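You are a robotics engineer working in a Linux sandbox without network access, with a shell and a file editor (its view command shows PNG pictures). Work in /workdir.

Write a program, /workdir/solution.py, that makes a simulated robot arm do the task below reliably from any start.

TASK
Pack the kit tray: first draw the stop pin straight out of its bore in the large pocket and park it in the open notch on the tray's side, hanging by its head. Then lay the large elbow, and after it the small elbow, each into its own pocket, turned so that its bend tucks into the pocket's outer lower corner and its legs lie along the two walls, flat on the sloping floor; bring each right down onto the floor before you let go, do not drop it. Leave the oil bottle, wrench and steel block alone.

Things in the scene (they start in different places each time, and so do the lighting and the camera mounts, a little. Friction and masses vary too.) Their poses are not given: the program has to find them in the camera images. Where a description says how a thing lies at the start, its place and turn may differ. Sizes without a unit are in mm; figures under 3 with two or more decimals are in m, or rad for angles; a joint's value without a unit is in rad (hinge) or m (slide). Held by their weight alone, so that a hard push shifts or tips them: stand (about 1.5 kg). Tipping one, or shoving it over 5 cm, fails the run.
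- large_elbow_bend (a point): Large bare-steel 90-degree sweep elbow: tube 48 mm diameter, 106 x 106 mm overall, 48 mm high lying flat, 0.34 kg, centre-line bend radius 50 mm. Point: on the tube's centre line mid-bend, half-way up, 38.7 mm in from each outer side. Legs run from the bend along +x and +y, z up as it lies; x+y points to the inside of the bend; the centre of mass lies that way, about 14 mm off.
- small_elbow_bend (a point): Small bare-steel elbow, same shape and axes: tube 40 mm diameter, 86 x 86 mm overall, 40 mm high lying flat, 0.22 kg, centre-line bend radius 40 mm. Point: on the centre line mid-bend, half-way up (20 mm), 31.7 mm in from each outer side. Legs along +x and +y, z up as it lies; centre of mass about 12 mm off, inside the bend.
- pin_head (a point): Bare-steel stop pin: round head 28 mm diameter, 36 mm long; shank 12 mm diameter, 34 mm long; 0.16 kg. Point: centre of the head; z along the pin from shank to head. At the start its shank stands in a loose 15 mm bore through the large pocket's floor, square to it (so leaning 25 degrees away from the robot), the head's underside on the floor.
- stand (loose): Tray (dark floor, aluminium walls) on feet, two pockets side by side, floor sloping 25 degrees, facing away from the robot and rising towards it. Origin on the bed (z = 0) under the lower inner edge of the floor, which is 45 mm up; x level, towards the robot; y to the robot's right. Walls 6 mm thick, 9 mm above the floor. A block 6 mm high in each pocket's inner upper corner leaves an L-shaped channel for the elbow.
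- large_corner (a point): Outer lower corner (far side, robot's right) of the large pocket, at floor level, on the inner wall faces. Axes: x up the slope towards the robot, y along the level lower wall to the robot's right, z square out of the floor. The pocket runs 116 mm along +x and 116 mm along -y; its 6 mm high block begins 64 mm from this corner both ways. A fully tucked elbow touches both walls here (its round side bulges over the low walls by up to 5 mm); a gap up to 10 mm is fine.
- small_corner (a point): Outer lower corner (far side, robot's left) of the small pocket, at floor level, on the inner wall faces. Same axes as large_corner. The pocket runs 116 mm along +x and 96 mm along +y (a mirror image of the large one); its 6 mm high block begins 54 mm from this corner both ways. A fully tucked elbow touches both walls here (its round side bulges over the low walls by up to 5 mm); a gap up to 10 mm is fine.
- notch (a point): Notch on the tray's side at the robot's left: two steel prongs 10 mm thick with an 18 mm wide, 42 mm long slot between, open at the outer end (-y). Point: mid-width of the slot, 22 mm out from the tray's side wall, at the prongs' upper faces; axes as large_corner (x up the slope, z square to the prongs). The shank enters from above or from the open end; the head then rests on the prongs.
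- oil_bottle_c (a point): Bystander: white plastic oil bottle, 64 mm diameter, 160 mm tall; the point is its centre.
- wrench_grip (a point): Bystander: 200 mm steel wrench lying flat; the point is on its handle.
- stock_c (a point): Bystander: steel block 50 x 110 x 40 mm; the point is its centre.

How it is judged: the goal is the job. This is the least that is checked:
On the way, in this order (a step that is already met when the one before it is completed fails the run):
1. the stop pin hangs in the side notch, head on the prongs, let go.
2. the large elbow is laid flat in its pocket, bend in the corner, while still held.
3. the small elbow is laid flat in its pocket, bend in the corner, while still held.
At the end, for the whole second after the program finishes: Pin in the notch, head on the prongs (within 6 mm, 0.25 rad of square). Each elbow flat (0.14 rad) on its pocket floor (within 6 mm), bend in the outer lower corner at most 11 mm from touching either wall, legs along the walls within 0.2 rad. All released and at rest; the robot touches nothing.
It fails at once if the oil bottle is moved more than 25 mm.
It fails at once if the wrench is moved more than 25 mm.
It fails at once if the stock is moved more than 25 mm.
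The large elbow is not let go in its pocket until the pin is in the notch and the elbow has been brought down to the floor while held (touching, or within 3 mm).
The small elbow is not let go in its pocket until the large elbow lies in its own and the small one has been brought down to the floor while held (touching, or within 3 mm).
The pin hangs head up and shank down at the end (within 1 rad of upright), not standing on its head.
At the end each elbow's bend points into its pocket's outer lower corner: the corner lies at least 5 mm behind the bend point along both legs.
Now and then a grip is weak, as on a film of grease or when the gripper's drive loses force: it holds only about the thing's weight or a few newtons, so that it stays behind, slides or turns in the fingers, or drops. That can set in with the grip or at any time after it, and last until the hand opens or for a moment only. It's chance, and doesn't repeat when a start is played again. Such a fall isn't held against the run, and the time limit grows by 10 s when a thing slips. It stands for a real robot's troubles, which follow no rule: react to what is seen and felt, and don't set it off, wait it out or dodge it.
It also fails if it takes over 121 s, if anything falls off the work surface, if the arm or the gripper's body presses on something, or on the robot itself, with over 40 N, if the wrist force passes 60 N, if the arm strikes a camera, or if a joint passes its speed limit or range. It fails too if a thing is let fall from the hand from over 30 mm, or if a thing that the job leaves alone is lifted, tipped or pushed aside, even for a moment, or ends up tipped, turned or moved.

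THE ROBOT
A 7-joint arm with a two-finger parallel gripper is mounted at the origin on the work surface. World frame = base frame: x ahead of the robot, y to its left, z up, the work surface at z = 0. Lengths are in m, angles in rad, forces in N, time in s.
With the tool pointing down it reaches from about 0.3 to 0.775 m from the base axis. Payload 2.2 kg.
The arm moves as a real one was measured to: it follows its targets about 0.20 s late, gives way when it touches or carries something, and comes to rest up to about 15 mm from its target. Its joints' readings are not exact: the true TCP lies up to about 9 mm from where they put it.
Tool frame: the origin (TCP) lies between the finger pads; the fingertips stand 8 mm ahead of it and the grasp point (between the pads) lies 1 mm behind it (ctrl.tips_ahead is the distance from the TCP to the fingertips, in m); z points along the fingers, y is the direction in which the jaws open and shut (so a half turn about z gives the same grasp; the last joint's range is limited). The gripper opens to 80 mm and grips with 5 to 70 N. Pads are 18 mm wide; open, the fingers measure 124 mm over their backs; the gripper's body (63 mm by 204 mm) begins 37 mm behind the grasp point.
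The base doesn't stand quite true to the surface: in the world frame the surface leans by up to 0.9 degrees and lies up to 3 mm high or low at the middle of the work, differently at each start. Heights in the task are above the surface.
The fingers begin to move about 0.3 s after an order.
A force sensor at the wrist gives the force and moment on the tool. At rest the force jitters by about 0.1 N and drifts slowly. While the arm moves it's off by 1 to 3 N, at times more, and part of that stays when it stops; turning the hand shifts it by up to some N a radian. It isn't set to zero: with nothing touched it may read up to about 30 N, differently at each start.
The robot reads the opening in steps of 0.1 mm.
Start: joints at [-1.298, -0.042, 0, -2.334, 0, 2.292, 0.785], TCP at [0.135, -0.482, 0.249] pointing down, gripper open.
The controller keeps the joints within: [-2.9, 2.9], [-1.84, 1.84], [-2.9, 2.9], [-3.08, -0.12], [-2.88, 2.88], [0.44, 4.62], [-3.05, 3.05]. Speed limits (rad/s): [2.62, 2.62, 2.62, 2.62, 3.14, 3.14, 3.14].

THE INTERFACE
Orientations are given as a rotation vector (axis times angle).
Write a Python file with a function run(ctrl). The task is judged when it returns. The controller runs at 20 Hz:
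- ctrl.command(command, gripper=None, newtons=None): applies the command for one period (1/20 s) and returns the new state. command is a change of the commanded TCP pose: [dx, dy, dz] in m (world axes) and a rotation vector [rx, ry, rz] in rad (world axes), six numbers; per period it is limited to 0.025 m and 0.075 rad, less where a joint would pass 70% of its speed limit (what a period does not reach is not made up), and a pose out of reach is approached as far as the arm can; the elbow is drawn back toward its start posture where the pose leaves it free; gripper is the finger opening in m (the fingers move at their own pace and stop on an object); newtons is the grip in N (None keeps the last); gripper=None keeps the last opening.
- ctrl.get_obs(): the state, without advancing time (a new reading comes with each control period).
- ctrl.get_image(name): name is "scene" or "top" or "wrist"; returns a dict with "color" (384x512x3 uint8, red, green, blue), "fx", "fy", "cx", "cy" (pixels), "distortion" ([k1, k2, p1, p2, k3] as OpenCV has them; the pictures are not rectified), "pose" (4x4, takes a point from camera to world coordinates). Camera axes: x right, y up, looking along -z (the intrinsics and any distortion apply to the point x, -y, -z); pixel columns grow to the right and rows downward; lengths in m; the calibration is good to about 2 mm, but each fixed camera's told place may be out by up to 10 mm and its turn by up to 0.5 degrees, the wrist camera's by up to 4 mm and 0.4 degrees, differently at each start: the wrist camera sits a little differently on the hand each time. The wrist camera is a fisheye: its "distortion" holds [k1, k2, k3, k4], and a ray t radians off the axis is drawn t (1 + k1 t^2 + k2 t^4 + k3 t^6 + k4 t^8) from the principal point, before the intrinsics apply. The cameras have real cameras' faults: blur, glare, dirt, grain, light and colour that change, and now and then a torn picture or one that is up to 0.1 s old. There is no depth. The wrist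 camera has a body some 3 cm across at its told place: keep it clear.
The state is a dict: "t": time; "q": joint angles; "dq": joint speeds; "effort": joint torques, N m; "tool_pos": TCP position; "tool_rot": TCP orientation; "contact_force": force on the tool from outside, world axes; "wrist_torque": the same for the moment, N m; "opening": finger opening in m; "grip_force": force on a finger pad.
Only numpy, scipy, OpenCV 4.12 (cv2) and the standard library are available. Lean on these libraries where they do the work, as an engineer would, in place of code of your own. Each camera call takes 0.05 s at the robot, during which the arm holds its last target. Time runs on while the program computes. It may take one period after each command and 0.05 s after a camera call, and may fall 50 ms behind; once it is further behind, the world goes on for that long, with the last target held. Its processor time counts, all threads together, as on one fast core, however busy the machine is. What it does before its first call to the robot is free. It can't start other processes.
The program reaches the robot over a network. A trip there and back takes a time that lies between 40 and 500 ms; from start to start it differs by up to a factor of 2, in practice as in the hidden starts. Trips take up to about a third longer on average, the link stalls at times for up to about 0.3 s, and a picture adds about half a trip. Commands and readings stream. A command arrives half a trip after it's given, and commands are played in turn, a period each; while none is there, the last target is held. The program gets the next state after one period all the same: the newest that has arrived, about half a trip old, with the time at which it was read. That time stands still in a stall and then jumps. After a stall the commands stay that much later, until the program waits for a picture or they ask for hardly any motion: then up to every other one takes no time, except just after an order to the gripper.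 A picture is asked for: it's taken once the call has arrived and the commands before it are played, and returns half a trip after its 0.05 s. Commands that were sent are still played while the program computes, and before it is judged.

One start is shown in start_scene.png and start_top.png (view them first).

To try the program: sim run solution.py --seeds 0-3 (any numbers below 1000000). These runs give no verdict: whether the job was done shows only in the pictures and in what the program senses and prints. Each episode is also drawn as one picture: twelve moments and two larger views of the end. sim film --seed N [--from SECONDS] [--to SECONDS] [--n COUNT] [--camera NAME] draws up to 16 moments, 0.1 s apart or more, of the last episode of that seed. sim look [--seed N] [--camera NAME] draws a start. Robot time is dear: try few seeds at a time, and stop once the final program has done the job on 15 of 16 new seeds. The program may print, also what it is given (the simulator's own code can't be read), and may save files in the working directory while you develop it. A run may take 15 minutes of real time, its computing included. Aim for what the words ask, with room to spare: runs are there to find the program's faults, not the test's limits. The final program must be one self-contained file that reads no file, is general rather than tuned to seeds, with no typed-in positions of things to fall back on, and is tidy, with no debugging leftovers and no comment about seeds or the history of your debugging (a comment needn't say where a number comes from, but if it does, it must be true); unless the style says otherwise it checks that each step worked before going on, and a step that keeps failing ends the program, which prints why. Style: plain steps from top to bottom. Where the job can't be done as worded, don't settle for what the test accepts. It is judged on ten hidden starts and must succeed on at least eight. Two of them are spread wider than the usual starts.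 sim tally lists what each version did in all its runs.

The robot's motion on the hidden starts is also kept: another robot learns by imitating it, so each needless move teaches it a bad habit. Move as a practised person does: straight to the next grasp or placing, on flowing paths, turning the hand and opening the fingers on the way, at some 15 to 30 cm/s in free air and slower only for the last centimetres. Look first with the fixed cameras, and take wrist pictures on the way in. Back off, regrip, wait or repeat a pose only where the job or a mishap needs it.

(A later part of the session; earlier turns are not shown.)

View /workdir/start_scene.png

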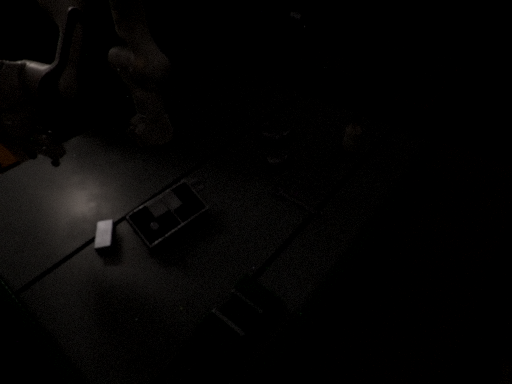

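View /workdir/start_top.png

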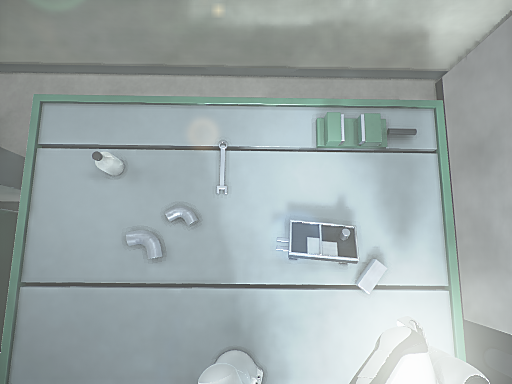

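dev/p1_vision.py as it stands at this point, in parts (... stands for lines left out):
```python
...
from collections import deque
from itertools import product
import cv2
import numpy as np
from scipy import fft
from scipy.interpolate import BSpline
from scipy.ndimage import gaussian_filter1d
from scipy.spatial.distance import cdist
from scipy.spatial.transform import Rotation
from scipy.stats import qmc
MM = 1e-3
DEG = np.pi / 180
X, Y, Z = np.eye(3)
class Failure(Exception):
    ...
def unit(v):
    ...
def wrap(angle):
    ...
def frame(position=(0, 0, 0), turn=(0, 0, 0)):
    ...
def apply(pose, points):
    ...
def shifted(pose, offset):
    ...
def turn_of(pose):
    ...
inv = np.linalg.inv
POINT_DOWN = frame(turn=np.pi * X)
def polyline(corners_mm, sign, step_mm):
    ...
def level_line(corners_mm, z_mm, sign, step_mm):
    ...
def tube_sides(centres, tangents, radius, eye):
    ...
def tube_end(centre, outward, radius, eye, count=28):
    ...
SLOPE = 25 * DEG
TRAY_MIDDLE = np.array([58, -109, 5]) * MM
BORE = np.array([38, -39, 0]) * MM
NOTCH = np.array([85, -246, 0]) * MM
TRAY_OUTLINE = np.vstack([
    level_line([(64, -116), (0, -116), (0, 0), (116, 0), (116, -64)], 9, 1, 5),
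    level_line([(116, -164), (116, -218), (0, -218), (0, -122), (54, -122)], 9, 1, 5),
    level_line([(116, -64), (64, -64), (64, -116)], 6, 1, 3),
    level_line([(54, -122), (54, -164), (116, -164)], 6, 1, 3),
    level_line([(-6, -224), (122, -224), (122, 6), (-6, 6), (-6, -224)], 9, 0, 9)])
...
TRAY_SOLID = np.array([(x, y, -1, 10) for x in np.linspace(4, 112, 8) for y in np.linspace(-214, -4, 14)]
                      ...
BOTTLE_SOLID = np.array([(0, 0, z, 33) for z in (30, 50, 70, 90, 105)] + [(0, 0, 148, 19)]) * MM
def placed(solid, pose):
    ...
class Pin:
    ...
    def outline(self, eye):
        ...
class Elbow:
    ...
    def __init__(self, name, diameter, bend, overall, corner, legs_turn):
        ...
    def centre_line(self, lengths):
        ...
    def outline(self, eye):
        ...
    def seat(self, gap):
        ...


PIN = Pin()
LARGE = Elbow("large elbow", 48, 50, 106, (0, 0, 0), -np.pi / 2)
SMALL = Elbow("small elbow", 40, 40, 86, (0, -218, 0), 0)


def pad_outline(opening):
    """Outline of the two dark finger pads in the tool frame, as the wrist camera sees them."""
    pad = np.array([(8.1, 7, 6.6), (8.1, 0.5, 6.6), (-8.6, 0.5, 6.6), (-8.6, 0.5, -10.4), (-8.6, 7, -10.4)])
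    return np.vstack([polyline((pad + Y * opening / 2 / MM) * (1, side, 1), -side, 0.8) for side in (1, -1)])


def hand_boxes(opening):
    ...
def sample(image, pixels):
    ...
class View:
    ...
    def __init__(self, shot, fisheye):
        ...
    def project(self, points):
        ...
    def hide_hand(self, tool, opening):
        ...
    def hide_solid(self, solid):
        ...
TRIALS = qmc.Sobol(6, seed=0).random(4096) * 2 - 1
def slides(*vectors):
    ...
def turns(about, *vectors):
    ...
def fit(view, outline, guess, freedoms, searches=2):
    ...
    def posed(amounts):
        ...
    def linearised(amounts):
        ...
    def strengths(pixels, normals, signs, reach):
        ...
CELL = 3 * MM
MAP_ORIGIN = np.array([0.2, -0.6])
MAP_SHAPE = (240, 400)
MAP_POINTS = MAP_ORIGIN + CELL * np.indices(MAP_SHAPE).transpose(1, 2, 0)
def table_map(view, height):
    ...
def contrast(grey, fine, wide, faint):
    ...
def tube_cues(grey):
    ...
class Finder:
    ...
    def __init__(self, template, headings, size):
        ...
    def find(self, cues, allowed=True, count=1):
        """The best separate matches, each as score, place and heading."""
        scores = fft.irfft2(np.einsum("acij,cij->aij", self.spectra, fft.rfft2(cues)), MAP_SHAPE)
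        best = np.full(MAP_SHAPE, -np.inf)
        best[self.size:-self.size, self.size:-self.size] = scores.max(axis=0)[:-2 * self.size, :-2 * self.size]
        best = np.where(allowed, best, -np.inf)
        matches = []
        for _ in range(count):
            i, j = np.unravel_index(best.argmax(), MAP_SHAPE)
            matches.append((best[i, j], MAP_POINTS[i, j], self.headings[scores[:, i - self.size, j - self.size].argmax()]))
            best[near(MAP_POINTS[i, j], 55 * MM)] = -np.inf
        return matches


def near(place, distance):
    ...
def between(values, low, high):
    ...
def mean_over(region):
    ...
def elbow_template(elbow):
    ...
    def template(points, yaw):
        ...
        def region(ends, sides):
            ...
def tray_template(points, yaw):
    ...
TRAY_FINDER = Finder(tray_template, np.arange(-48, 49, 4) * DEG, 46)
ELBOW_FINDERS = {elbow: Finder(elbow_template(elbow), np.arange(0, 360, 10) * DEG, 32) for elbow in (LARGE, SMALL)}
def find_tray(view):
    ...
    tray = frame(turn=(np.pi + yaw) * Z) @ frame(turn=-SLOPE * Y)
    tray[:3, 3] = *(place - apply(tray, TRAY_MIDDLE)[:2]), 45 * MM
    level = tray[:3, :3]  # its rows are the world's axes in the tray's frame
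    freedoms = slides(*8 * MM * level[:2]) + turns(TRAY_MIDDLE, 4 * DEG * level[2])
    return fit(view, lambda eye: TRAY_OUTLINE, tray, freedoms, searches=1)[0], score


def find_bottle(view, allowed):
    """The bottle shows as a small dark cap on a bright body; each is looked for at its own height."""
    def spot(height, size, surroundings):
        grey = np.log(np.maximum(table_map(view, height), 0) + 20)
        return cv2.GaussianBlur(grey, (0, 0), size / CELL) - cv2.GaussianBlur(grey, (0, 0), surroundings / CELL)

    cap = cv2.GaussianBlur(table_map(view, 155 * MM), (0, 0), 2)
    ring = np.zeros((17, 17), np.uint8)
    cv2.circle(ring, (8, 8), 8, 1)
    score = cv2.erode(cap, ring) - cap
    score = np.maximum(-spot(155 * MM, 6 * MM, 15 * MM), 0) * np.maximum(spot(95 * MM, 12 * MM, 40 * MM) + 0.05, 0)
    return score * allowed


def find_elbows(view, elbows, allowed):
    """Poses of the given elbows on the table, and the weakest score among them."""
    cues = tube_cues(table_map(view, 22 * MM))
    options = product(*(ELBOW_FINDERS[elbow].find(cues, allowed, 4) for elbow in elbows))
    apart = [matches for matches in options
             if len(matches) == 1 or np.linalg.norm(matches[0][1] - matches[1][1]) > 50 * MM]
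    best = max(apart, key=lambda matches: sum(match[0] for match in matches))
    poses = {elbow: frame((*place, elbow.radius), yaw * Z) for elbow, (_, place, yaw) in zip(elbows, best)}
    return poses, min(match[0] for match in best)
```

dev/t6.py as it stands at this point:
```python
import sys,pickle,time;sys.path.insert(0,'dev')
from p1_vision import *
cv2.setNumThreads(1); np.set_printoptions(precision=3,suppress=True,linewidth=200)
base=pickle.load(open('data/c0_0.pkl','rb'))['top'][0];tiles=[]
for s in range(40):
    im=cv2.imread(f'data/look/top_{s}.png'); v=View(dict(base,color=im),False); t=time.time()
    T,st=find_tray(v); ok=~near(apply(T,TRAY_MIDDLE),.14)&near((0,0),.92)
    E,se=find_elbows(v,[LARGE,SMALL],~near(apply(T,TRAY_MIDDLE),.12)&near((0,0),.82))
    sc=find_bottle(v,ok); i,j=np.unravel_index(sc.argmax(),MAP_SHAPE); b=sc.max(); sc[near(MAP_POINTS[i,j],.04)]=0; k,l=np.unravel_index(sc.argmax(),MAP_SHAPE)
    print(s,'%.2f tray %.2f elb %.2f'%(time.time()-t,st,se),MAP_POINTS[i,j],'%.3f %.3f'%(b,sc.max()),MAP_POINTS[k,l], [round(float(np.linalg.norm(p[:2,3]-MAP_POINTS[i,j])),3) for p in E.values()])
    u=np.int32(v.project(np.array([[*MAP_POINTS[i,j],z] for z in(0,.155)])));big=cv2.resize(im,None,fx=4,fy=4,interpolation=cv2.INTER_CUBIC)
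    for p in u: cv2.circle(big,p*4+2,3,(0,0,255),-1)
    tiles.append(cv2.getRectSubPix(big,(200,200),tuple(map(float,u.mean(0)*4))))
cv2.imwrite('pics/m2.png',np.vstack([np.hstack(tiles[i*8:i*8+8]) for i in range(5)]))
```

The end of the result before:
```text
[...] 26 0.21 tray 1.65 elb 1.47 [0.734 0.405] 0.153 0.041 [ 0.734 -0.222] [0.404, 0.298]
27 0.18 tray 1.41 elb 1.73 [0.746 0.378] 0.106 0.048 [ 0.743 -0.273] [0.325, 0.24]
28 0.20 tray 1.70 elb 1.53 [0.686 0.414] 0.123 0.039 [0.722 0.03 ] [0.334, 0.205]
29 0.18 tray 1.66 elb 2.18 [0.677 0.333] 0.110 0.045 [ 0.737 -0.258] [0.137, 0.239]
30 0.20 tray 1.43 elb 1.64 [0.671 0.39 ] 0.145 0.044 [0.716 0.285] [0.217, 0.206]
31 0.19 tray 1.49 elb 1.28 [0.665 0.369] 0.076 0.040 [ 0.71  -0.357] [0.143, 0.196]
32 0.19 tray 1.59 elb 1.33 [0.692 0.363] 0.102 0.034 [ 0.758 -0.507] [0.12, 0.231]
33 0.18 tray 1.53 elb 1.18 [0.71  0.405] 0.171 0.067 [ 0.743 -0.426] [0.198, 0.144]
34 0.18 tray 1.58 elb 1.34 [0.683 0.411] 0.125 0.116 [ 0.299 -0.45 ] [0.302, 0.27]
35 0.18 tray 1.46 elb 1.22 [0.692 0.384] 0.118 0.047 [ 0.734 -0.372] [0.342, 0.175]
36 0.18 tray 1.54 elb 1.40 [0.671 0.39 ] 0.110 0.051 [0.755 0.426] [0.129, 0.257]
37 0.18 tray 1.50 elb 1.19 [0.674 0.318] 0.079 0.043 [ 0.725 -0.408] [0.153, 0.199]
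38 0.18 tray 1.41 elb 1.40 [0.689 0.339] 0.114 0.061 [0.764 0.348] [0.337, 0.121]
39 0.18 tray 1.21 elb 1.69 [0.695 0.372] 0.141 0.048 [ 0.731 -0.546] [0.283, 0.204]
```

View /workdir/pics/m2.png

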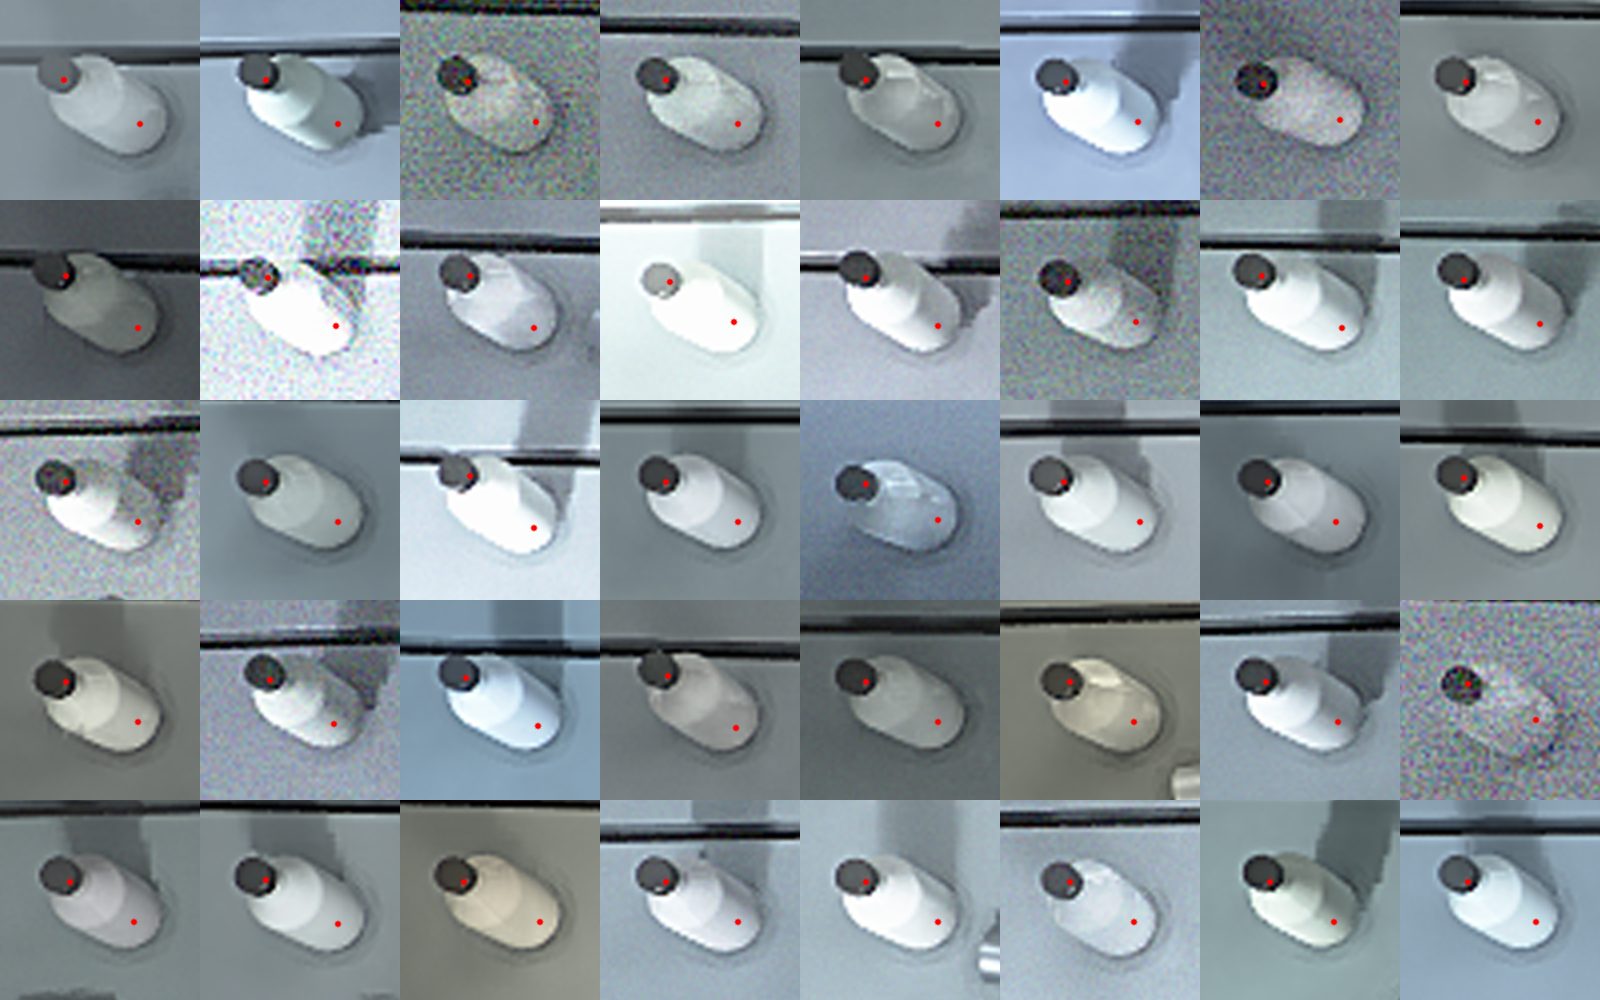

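```bash
cd /workdir; python3 - <<'E'
s=open('dev/p1_vision.py').read()
s=s.replace("[(8.1, 7, 6.6), (8.1, 0.5, 6.6), (-8.6, 0.5, 6.6), (-8.6, 0.5, -10.4), (-8.6, 7, -10.4)]","[(7.7, 6, 6.3), (7.7, -0.4, 6.3), (-9, -0.4, 6.3), (-9, -0.4, -10.7), (-9, 6, -10.7)]")
s=s.replace('''def pad_outline(''','''def bottle_outline(eye):
    axis = np.linspace(5, 110, 14)[:, None] * MM * Z
    cap = tube_end(154 * MM * Z, Z, 16 * MM, eye)
    cap[:, 6] = -1
    return np.vstack([tube_sides(axis, np.tile(Z, (14, 1)), 32 * MM, eye), tube_end(0 * Z, -Z, 32 * MM, eye, 40), cap])


def pad_outline(''')
s=s[:s.index("def find_bottle")]+'''def find_bottle(view, allowed):
    """The bottle shows as a small dark cap on a bright body; each is looked for at its own height."""
    def spot(height, size, surroundings):
        grey = np.log(np.maximum(table_map(view, height), 0) + 20)
        grey = cv2.morphologyEx(cv2.GaussianBlur(grey, (0, 0), 1), cv2.MORPH_CLOSE, np.ones((5, 5)))  # hides slots
        return cv2.GaussianBlur(grey, (0, 0), size / CELL) - cv2.GaussianBlur(grey, (0, 0), surroundings / CELL)

    score = np.maximum(-spot(155 * MM, 6 * MM, 15 * MM), 0) * np.maximum(spot(95 * MM, 12 * MM, 40 * MM) + 0.05, 0)
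    fits = [fit(view, bottle_outline, frame((*MAP_POINTS[cell], 0)), slides(12 * MM * X, 12 * MM * Y), searches=1)
            for cell in peaks(score, allowed, 3)]
    return max(fits, key=lambda result: result[1])


'''+s[s.index("def find_elbows"):]
a=s.index("        best = np.where(allowed, best, -np.inf)"); b=s.index("def near(")
s=s[:a]+'''        return [(best[i, j], MAP_POINTS[i, j], self.headings[scores[:, i - self.size, j - self.size].argmax()])
                for i, j in peaks(best, allowed, count)]


def peaks(score, allowed, count):
    """Map cells of the highest separate scores."""
    score, cells = np.where(allowed, score, -np.inf), []
    for _ in range(count):
        cells.append(np.unravel_index(score.argmax(), MAP_SHAPE))
        score[near(MAP_POINTS[cells[-1]], 55 * MM)] = -np.inf
    return cells


'''+s[b:]
open('dev/p1_vision.py','w').write(s)
s=open('dev/t6.py').read()
a=s.index("    sc=find_bottle");b=s.index("    for p in u")
s=s[:a]+"""    B,q=find_bottle(v,ok); print(s,B[:2,3],'%.2f %.2f'%(q,time.time()-t),end=' | ')
    u=v.project(apply(B,bottle_outline(apply(inv(B),v.pose[:3,3]))[:,:3]));big=cv2.resize(im,None,fx=4,fy=4,interpolation=cv2.INTER_CUBIC)
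"""+s[b:].replace("p*4+2,3","np.int32(p*4+2),1")
open('dev/t6.py','w').write(s)
E
python3 dev/t6.py; python3 dev/t5.py | sed -n 2p
cat > dev/p2_motion.py <<'E'


# ---------------------------------------------------------------- moving the arm
# Paths are made in six coordinates: position, tilt of the hand (x, y) and yaw. The yaw is
# counted the way the last joint turns, so that a path never runs through that joint's stop.

PERIOD = 0.05
METRIC = np.array([1, 1, 1, 0.22, 0.22, 0.22])  # turns count as lengths at this radius
TRAVEL_SPEED, NEAR_SPEED, TOUCH_SPEED, ACCELERATION = 0.28, 0.12, 0.018, 0.5
LAST_JOINT_LIMIT, WRIST_REACH = 2.7, 0.703


def coordinates(pose):
    back = -pose[:3, 2]
    tilt = np.cross(Z, back) / np.sinc(np.arccos(min(back[2], 1)) / np.pi)
    level = frame(turn=-tilt) @ pose
    middle = np.arctan2(pose[1, 3], pose[0, 3]) + np.pi / 4
    return np.r_[pose[:3, 3], tilt[:2], middle + wrap(np.arctan2(level[1, 0], level[0, 0]) - middle)]


def pose_at(point):
    return frame(point[:3], (*point[3:5], 0)) @ frame(turn=point[5] * Z) @ POINT_DOWN


def reachable(pose):
    """Whether the last joint stays in range and the wrist within the arm's length of the shoulder."""
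    point, axis = coordinates(pose), pose[:3, 2]
    flange = pose[:3, 3] - 0.21 * axis - 0.333 * Z
    wrist = flange - 0.088 * unit(flange - (flange @ axis) * axis)
    last_joint = np.arctan2(point[1], point[0]) + np.pi / 4 - point[5]
    return abs(last_joint) < LAST_JOINT_LIMIT and 0.22 < np.linalg.norm(wrist) < WRIST_REACH


def curve(points, count=200):
    """A smooth path that leaves along the first leg of the points and arrives along the last."""
    degree = min(2, len(points) - 1)
    knots = np.r_[np.zeros(degree), np.linspace(0, 1, len(points) - degree + 1), np.ones(degree)]
    return BSpline(knots, np.array(points), degree)(np.linspace(0, 1, count))


class Arm:
    """Streams paths to the robot and trims out the offset at which it follows them."""

    def __init__(self, ctrl):
        self.ctrl, self.state = ctrl, ctrl.get_obs()
        self.sent = self.tool
        self.goal, self.trim, self.speed = coordinates(self.sent), np.zeros(6), 0.0
        self.trail = deque([(self.goal, self.trim)] * 30, maxlen=30)
        self.forces = deque([self.state["contact_force"]] * 3, maxlen=3)
        self.lag = 10  # periods from a command to the reading that shows it
        self.jaws, self.grip = self.opening, 40
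        self.told_mount, self.mount = None, None

    @property
    def tool(self):
        return frame(self.state["tool_pos"], self.state["tool_rot"])

    @property
    def opening(self):
        return self.state["opening"]

    @property
    def force(self):
        return np.mean(self.forces, axis=0)

    def offset_from(self, points):
        offset = coordinates(self.tool) - points
        offset[..., 5] = wrap(offset[..., 5])
        return offset

    def step(self, goal, trimming=True):
        """Command one period."""
        self.goal = goal
        self.trail.append((goal, self.trim))
        goals, trims = np.array(self.trail)[-self.lag - 5:].transpose(1, 0, 2)
        if np.linalg.norm((goals[-1] - goals[0]) * METRIC) > 0.12 * len(goals) * PERIOD:
            self.trim = 0.95 * self.trim
        elif trimming:
            # Error across the recent path, less the trim that is sent but does not show yet.
            offsets = self.offset_from(curve(goals, 60))
            error = offsets[np.linalg.norm(offsets * METRIC, axis=1).argmin()]
            error += self.trim - trims[2:9].mean(axis=0)
            self.trim = np.clip(self.trim - 0.16 * error, -0.02 / METRIC, 0.02 / METRIC)
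        target = pose_at(goal + self.trim)
        change = np.r_[target[:3, 3] - self.sent[:3, 3], turn_of(target @ inv(self.sent))]
        self.state = self.ctrl.command(change, gripper=self.jaws, newtons=self.grip)
        self.sent = target
        self.forces.append(self.state["contact_force"])

    def move(self, poses, speed=TRAVEL_SPEED, end_speed=0.0, stop=None):
        """Follow a smooth path guided by the poses; returns False if stop() cut it short."""
        path = curve([self.goal] + [coordinates(pose) for pose in poses])
        lengths = np.r_[0, np.cumsum(np.linalg.norm(np.diff(path, axis=0) * METRIC, axis=1))]
        done = 0.0
        while done < lengths[-1]:
            if stop and stop():
                return False
            braking = np.sqrt(max(end_speed, 0.01) ** 2 + 1.4 * ACCELERATION * (lengths[-1] - done))
            self.speed = min(speed, braking - 0.7 * ACCELERATION * PERIOD if braking > 2 * max(end_speed, 0.02) else braking,
                             self.speed + ACCELERATION * PERIOD)
            done += self.speed * PERIOD
            self.step(np.array([np.interp(done, lengths, column) for column in path.T]))
        self.speed = end_speed
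        return True

    def wait(self, seconds, until=None, trimming=True):
        """Stay; returns True as soon as until() holds."""
        self.speed = 0.0
        for _ in range(round(seconds / PERIOD)):
            if until and until():
                return True
            self.step(self.goal, trimming)
        return False

    def settle(self, tolerance):
        return self.wait(1.5, lambda: np.linalg.norm(self.offset_from(self.goal) * METRIC * (1, 1, 0.7, 0.4, 0.4, 0.4)) < tolerance)

    def stay_here(self):
        """Give up the rest of a move that the arm has not followed yet."""
        self.goal = self.goal + self.offset_from(self.goal) * (1, 1, 1, 0, 0, 0)
        self.trail.extend([(self.goal, self.trim)] * 30)
        self.speed = 0.0

    def close(self, newtons):
        """Shut the jaws and return the opening at which they stop."""
        self.jaws, self.grip = 0.0, newtons
        start, readings = self.opening, deque(maxlen=3)

        def stopped():
            readings.append((self.state["t"], self.opening))
            (then, before), (now, opening) = readings[0], readings[-1]
            return opening < start - 2 * MM and now - then > 0.08 and before - opening < 0.3 * MM

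        self.wait(2.5, stopped, trimming=False)
        return self.opening

    def release(self, opening):
        self.jaws, start = opening, self.opening
        self.wait(2.0, lambda: self.opening > start + 1.5 * MM, trimming=False)

    def picture(self, camera):
        before = self.state["t"]
        view = View(self.ctrl.get_image(camera), fisheye=camera == "wrist")
        self.state = self.ctrl.get_obs()
        self.trail.extend([(self.goal, self.trim)] * min(30, round((self.state["t"] - before) / PERIOD)))
        return view

    def calibrate(self):
        """At rest: time the link, and find where the wrist camera sits from its view of the pads."""
        for _ in range(3):
            before = self.state["t"]
            view = self.picture("wrist")
            trip = (self.state["t"] - before - PERIOD) / 1.5
            pads = pad_outline(self.opening)
            seen, quality = fit(view, lambda eye: pads, self.tool, slides(*5 * MM * np.eye(3)))
            if quality > 0.8:
                self.lag = int(np.clip(round((trip + 0.22) / PERIOD), 6, 18))
                self.told_mount, self.mount = inv(self.tool) @ view.pose, inv(seen) @ view.pose
                return
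        raise Failure("the wrist camera does not show the finger pads")

    def look(self):
        """A wrist picture with the camera's place corrected and the hand masked."""
        self.wait(0.25)
        view = self.picture("wrist")
        tool = view.pose @ inv(self.told_mount)
        view.pose = tool @ self.mount
        view.hide_hand(tool, self.opening)
        return view


# ---------------------------------------------------------------- planning round the other things

def clearance(tools, opening, obstacles, carried=None):
    """Smallest gap to the obstacles at each tool pose; carried is a solid in the tool frame."""
    boxes, back = hand_boxes(opening), inv(np.array(tools))
    local = obstacles[:, :3] @ back[:, :3, :3].transpose(0, 2, 1) + back[:, None, :3, 3]
    outside = np.maximum(np.maximum(boxes[:, 0] - local[:, :, None], local[:, :, None] - boxes[:, 1]), 0)
    gaps = np.linalg.norm(outside, axis=3).min(axis=2)
    if carried is not None:
        to_carried = (cdist(local.reshape(-1, 3), carried[:, :3]) - carried[:, 3]).min(axis=1)
        gaps = np.minimum(gaps, to_carried.reshape(gaps.shape))
    return (gaps - obstacles[:, 3]).min(axis=1)


def at_height(pose, height):
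    """The pose raised to at least this height, and drawn in towards the base if that is out of reach."""
    pose = shifted(pose, max(0, height - pose[2, 3]) * Z)
    for _ in range(12):
        if reachable(pose):
            break
        pose = shifted(pose, -5 * MM * unit(pose[:3, 3] * (1, 1, 0)))
    return pose


def route(arm, target, obstacles, rise=0.0, carried=None):
    """Guide poses for the lowest arc to the target that clears the obstacles, starting with a rise."""
    start, best = pose_at(arm.goal), None
    opening = max(arm.jaws, arm.opening)
    for extra in np.arange(0, 0.17, 0.02):
        height = max(start[2, 3] + rise, target[2, 3]) + extra
        poses = [shifted(start, (rise + extra) / 2 * Z)] if rise and extra else []
        poses += [at_height(start, height)] if rise or extra else []
        poses += [at_height(target, height), target] if height > target[2, 3] + 5 * MM else [target]
        path = curve([arm.goal] + [coordinates(pose) for pose in poses], 30)
        gaps = clearance([pose_at(point) for point in path], opening, obstacles, carried)
        from_ends = np.linalg.norm((path[:, None] - path[[0, -1]]) * METRIC, axis=2)
        needed = np.minimum((gaps[[0, -1]] - 3 * MM + 0.15 * from_ends).min(axis=1), 30 * MM)
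        spare = (gaps - needed).min()
        if spare >= 0:
            return poses
        if best is None or spare > best[0] + 2 * MM:
            best = spare, poses
    return best[1]


def elbow_hold(elbow, along, flip, pitch, roll):
    """Tool pose in the elbow's frame, with the jaws across the tube at this distance along it."""
    (point,), (tangent,), _ = elbow.centre_line(np.array([along]))
    square = frame(point, (np.arctan2(tangent[1], tangent[0]) + flip) * Z) @ POINT_DOWN
    return square @ frame(turn=roll * X) @ frame(turn=pitch * Y) @ frame(-1 * MM * Z)


def plan_elbow_hold(arm, elbow, lying, seat, obstacles):
    """The simplest hold that is in reach and leaves room for the hand at both ends of the carry."""
    options = []
    for along, flip, pitch, roll in product(np.linspace(-1, 1, 9) * (elbow.half_length - 16 * MM), (0, np.pi),
                                            np.array([0, -10, 10, -20, 20]) * DEG, np.array([0, -15, 15]) * DEG):
        options.append((50 * abs(along) + 3 * abs(pitch) + 8 * abs(roll), along, flip, pitch, roll))
    best_cost, best = np.inf, None
    for cost, *option in sorted(options):
        if cost > best_cost:
            break
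        hold = elbow_hold(elbow, *option)
        pick, place = lying @ hold, seat @ hold
        if not all(reachable(pose) for pose in (pick, shifted(pick, ELBOW_HOVER * Z), place, shifted(place, SEAT_HOVER * Z))):
            continue
        yaws = [arm.goal[5], coordinates(pick)[5], coordinates(place)[5]]
        cost += 0.15 * np.abs(np.diff(yaws)).sum()
        at_pick = clearance([shifted(pick, h * Z) for h in (0, 0.025, 0.05)], 2 * elbow.radius + JAW_ROOM, obstacles).min()
        at_place = clearance([place], 2 * elbow.radius + RELEASE_ROOM, obstacles).min()
        cost += 250 * max(0, 14 * MM - at_pick) + 250 * max(0, 3 * MM - at_place)
        if cost < best_cost:
            best_cost, best = cost, hold
    if best is None:
        raise Failure(f"the {elbow.name} or its pocket is out of reach")
    return best


def plan_pin_hold(tray):
    """Tool pose in the pin's frame: along the pin, or as little more upright as the reach needs."""
    for lean in np.arange(0, 26, 4) * DEG:
        hold = frame(25 * MM * Z, np.pi * Z) @ POINT_DOWN @ frame(turn=lean * Y)
        if all(reachable(tray @ frame(BORE + h * Z) @ hold) for h in (0, PIN_LIFT)):
            return hold
    raise Failure("the stop pin is out of reach")
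E
cat > dev/p3_steps.py <<'E'


# ---------------------------------------------------------------- the steps

PIN_LIFT, ELBOW_HOVER, SEAT_HOVER = 58 * MM, 70 * MM, 45 * MM
JAW_ROOM, RELEASE_ROOM, WALL_GAP = 22 * MM, 12 * MM, 4 * MM


class Scene:
    def __init__(self, arm):
        view = arm.picture("top")
        self.tray, score = find_tray(view)
        middle = apply(self.tray, TRAY_MIDDLE)
        self.bottle, q = find_bottle(view, near((0, 0), 0.92) & ~near(middle, 0.14))
        self.poses, q2 = find_elbows(view, (LARGE, SMALL), near((0, 0), 0.82) & ~near(middle, 0.12) & ~near(self.bottle[:2, 3], 0.05))
        self.poses[PIN] = self.tray @ frame(BORE)
        print('survey', score, q, q2)

    def obstacles(self, leaving_out=None):
        return np.vstack([placed(TRAY_SOLID, self.tray), placed(BOTTLE_SOLID, self.bottle)]
                         + [placed(thing.solid, pose) for thing, pose in self.poses.items() if thing is not leaving_out])


def measure_tray(view, guess, spread):
    freedoms = slides(*spread * np.eye(3)) + turns(TRAY_MIDDLE, *1.5 * DEG * np.eye(3))
    t, q = fit(view, lambda eye: TRAY_OUTLINE, guess, freedoms, searches=3)
    print('tray', q, (apply(inv(guess) @ t, TRAY_MIDDLE) - TRAY_MIDDLE).round(4), (turn_of(inv(guess) @ t) / DEG).round(1))
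    return t


def set_down(arm, target, upward):
    rest = arm.force
    def touching():
        return (arm.force - rest) @ upward > 4
    free = arm.move([shifted(target, 25 * MM * upward), shifted(target, 6 * MM * upward)], NEAR_SPEED, TOUCH_SPEED, touching)
    free = free and arm.move([shifted(target, -10 * MM * upward)], TOUCH_SPEED, stop=touching)
    free = free and not arm.wait(1, touching, False)
    print('down', arm.state['t'], free, (inv(target) @ arm.tool)[:3, 3].round(4), (turn_of(inv(target) @ arm.tool) / DEG).round(1))


def run(ctrl):
    arm = Arm(ctrl)
    scene = Scene(arm)
    arm.calibrate()
    print('lag', arm.lag)
    hold = plan_pin_hold(scene.tray)
    arm.jaws = 2 * PIN.radius + JAW_ROOM
    hover = scene.tray @ frame(BORE + PIN_LIFT * Z) @ hold
    arm.move(route(arm, hover, scene.obstacles()))
    view = arm.look()
    tray = measure_tray(view, scene.tray, 18 * MM)
    offset = apply(tray, TRAY_MIDDLE) - apply(scene.tray, TRAY_MIDDLE)
    scene.tray, scene.bottle = tray, shifted(scene.bottle, offset)
    scene.poses = {k: shifted(p, offset) for k, p in scene.poses.items()}
    pin, q = fit(view, PIN.outline, tray @ frame(BORE), slides(3 * MM * X, 3 * MM * Y), 1)
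    print('pin', q, (inv(tray) @ pin)[:3, 3].round(4))
    up = tray[:3, 2]
    arm.move([shifted(pin @ hold, 30 * MM * up), pin @ hold], NEAR_SPEED)
    arm.settle(2 * MM)
    print('close', arm.close(40), (inv(pin @ hold) @ arm.tool)[:3, 3].round(4))
    arm.move([shifted(pin @ hold, 36 * MM * up)], 0.08, 0.08)
    notch = tray @ frame(NOTCH) @ hold
    arm.move([shifted(pin @ hold, 66 * MM * up), shifted(notch, 66 * MM * up), shifted(notch, 48 * MM * up)])
    view = arm.look()
    view.hide_solid(placed(PIN.solid, view.tool @ inv(hold)))
    scene.tray = tray = measure_tray(view, tray, 4 * MM)
    notch = tray @ frame(NOTCH) @ hold
    arm.move([shifted(notch, 42 * MM * up)], NEAR_SPEED)
    arm.settle(1.5 * MM)
    set_down(arm, notch, up)
    arm.release(2 * PIN.radius + RELEASE_ROOM)
    arm.stay_here()
    arm.move([shifted(notch, 50 * MM * up)])
    view = arm.look()
    scene.poses[PIN] = tray @ frame(NOTCH)
    for elbow in (LARGE, SMALL):
        hold = plan_elbow_hold(arm, elbow, scene.poses[elbow], scene.tray @ elbow.seat(WALL_GAP), scene.obstacles(elbow))
        print('hold', hold[:3, 3].round(3), hold[:3, 2].round(2))
        arm.jaws = 2 * elbow.radius + JAW_ROOM
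        arm.move(route(arm, shifted(scene.poses[elbow] @ hold, ELBOW_HOVER * Z), scene.obstacles()))
        view = arm.look()
        lying, q = fit(view, elbow.outline, scene.poses[elbow], slides(12 * MM * X, 12 * MM * Y, 6 * MM * Z) + turns(0 * X, 12 * DEG * Z), 3)
        print('elbow', q, (lying[:3, 3] - scene.poses[elbow][:3, 3]).round(4))
        ctrl.note(elbow=elbow.name, guess=scene.poses[elbow], hold=hold, lying=lying)
        pick = lying @ hold
        arm.move([shifted(pick, 40 * MM * Z)], NEAR_SPEED)
        arm.look()
        arm.move([shifted(pick, 20 * MM * Z), pick], NEAR_SPEED)
        arm.settle(2 * MM)
        print('close', arm.close(60), (inv(pick) @ arm.tool)[:3, 3].round(4))
        arm.look()
        place = scene.tray @ elbow.seat(WALL_GAP) @ hold
        arm.move(route(arm, shifted(place, SEAT_HOVER * Z), scene.obstacles(elbow), 0.05, placed(elbow.solid, inv(hold))))
        view = arm.look()
        view.hide_solid(placed(elbow.solid, view.tool @ inv(hold)))
        scene.tray = measure_tray(view, scene.tray, 4 * MM)
        place = scene.tray @ elbow.seat(WALL_GAP) @ hold
        set_down(arm, place, up)
        arm.release(2 * elbow.radius + RELEASE_ROOM)
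        arm.stay_here()
        arm.move([shifted(place, 20 * MM * up), at_height(place, place[2, 3] + 65 * MM)])
        view = arm.look()
        scene.poses[elbow] = scene.tray @ elbow.seat(WALL_GAP)
E
cat > dev/rec.py <<'E'


# ---- development recorder
import pickle as _pk, os as _os, sys as _sys, time as _time
_run = run
class _Rec:
    def __init__(s, c): s.c = c; s.log = []; s.pics = []; s.notes = []; s.arm = None
    def get_obs(s): return s.c.get_obs()
    def note(s, **k): s.notes.append((len(s.pics), k))
    def command(s, c, gripper=None, newtons=None):
        o = s.c.command(c, gripper=gripper, newtons=newtons); a = _sys._getframe(1).f_locals['self']; s.arm = a
        s.log.append((a.goal, a.trim, gripper, o, _sys._getframe(2).f_code.co_name + '<' + _sys._getframe(3).f_code.co_name)); return o
    def get_image(s, n):
        im = s.c.get_image(n); s.pics.append((n, im, s.c.get_obs(), len(s.log))); return im
_fit = fit; _fits = []; _r = None
def fit(view, outline, guess, freedoms, searches=2, **k):
    p, q = _fit(view, outline, guess, freedoms, searches, **k)
    _fits.append(dict(pic=len(_r.pics) - 1, who=_sys._getframe(1).f_code.co_name, cam=view.pose, guess=guess, pose=p, q=q, freedoms=freedoms, thing=getattr(getattr(outline, '__self__', None), 'name', ''), pts=apply(p, outline(apply(inv(p), view.pose[:3, 3]))[:, :3])))
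    return p, q
def run(ctrl):
    global _r
    _r = r = _Rec(ctrl); np.set_printoptions(precision=4, suppress=True, linewidth=200)
    try: _run(r)
    finally:
        key = '%05d' % (int(abs(r.pics[0][1]['pose'][:3, 3].sum()) * 1e7) % 100000)
        print('key', key)
        _pk.dump(dict(log=r.log, pics=r.pics, notes=r.notes, fits=_fits, told=r.arm and r.arm.told_mount, mount=r.arm and r.arm.mount), open(f'data/r{_VER}_{key}.pkl', 'wb'))
E
cat > dev/build.sh <<'E'
cd /workdir; cat dev/p1_vision.py dev/p2_motion.py dev/p3_steps.py > solution.py; (cat solution.py; echo "_VER='$1'"; cat dev/rec.py) > dev/try.py
E
sh dev/build.sh a; time sim run dev/try.py --seeds 0-1
```

View /workdir/pics/m2.png

```text
0 [0.734 0.434] 0.90 0.41 | 1 [0.708 0.416] 0.90 0.28 | 2 [0.692 0.375] 0.94 0.24 | 3 [0.731 0.406] 0.98 0.25 | 4 [0.728 0.392] 0.95 0.23 | 5 [0.702 0.396] 0.96 0.25 | 6 [0.644 0.41 ] 1.00 0.26 | 7 [0.697 0.393] 0.99 0.23 | 8 [0.755 0.431] 0.94 0.26 | 9 [0.72  0.369] 0.98 0.25 | 10 [0.75  0.378] 0.89 0.23 | 11 [0.677 0.357] 0.98 0.25 | 12 [0.745 0.406] 0.97 0.24 | 13 [0.69  0.384] 0.96 0.24 | 14 [0.751 0.448] 0.92 0.23 | 15 [0.726 0.42 ] 0.92 0.22 | 16 [0.676 0.399] 0.96 0.23 | 17 [0.691 0.397] 0.99 0.23 | 18 [0.76  0.373] 0.97 0.25 | 19 [0.689 0.393] 0.97 0.23 | 20 [0.66  0.399] 0.93 0.22 | 21 [0.691 0.432] 0.92 0.26 | 22 [0.683 0.387] 1.00 0.22 | 23 [0.739 0.425] 0.93 0.23 | 24 [0.679 0.405] 0.97 0.23 | 25 [0.718 0.365] 0.93 0.23 | 26 [0.744 0.416] 0.92 0.22 | 27 [0.758 0.391] 0.92 0.22 | 28 [0.692 0.424] 1.00 0.25 | 29 [0.681 0.341] 1.00 0.22 | 30 [0.677 0.398] 0.96 0.25 | 31 [0.662 0.377] 0.94 0.23 | 32 [0.699 0.372] 0.97 0.25 | 33 [0.717 0.416] 0.98 0.25 | 34 [0.689 0.424] 0.96 0.22 | 35 [0.698 0.393] 0.93 0.25 | 36 [0.676 0.398] 0.92 0.22 | 37 [0.676 0.329] 1.00 0.22 | 38 [0.696 0.346] 0.97 0.22 | 39 [0.703 0.382] 0.88 0.22 |  [-0.39 -0.22  0.43] [1.77 1.5  1.65] 0.025107860565185547
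seed 0: ran (45.99 s, 0.29 s of it while the program computed)
  peaks (forces smoothed over 0.04 s; joint_speed as a share of its limit): {'wrist_N': 10.17, 'joint_speed': 0.34}
  printed:
    survey 1.5917723178863525 0.9008503540223275 1.2020491361618042
    lag 11
    tray 0.8872108480134892 [-0.002   0.0092  0.0045] [ 0.3  0.9 -0.7]
    pin 0.861489754264965 [ 0.0377 -0.0393 -0.    ]
    close 0.02727 [ 0.0004 -0.0001  0.0003]
    tray 0.8765277781677051 [ 0.0022 -0.0012  0.0029] [0.4 0.3 0.8]
    down 13.1 True [-0.0026  0.      0.0001] [0.  0.3 0.3]
    hold [-0.     0.     0.001] [-0. -0. -1.]
    elbow 0.8092212220423199 [-0.009  -0.0012  0.008 ]
    close 0.048195 [ 0.0004  0.0014 -0.0004]
    tray 0.9399250904481291 [-0.0011  0.002  -0.0023] [-0.5 -0.2 -0.5]
    down 28.725 True [0.0022 0.0043 0.0051] [-0.   0.1 -0.1]
    hold [-0.     0.     0.001] [-0. -0. -1.]
    elbow 0.8875850768872829 [-0.0047  0.0031  0.0051]
    close 0.0405 [ 0.0003  0.001  -0.0032]
    tray 0.8878384127952021 [ 0.0025 -0.0019  0.0016] [ 0.6 -0.8  0.2]
    down 42.675 False [-0.0022  0.0028 -0.0024] [ 0.1  0.2 -0.3]
    key 48823
seed 1: ran (46.96 s, 0.27 s of it while the program computed)
  peaks (forces smoothed over 0.04 s; joint_speed as a share of its limit): {'wrist_N': 5.57, 'joint_speed': 0.32}
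  printed:
    survey 1.4278734922409058 0.8994908891136056 1.7142294645309448
    lag 13
    tray 0.9788225239081 [-0.008   0.0239  0.0081] [ 1.2 -0.7 -1.2]
    pin 0.8318314987226826 [ 0.037  -0.0395  0.    ]
    close 0.02727 [0.005  0.0008 0.0011]
    tray 0.9501195107244977 [ 0.0011 -0.0013  0.0037] [-0.6  0.5  0.2]
    down 13.8417 True [-0.0024 -0.0007  0.0044] [0.1 0.1 0. ]
    hold [-0.     0.     0.001] [-0. -0. -1.]
    elbow 0.8618873924004167 [-0.002  -0.0065 -0.0001]
    close 0.04806 [ 0.0013  0.0007 -0.0025]
    tray 0.9797959829693988 [ 0.0012  0.0018 -0.0047] [0.8 0.1 1.2]
    down 27.175 False [ 0.0024  0.0028 -0.002 ] [ 0.1 -0.2 -0.1]
    hold [-0.     0.     0.001] [-0. -0. -1.]
    elbow 0.844760804666107 [-0.0022  0.0046  0.0012]
    close 0.041175 [-0.0015  0.0014 -0.0013]
    tray 0.8950201125467729 [ 0.0014 -0.0012  0.0025] [ 0.4 -0.3 -0.1]
    down 43.35 False [-0.0049  0.0003 -0.0005] [ 0.2  0.1 -0.5]
    key 79067
seed 0 drawn, picture: /workdir/pics/film_5_0.png
seed 1 drawn, picture: /workdir/pics/film_5_1.png
2 run

real	1m29.016s
user	0m0.029s
sys	0m0.008s
```

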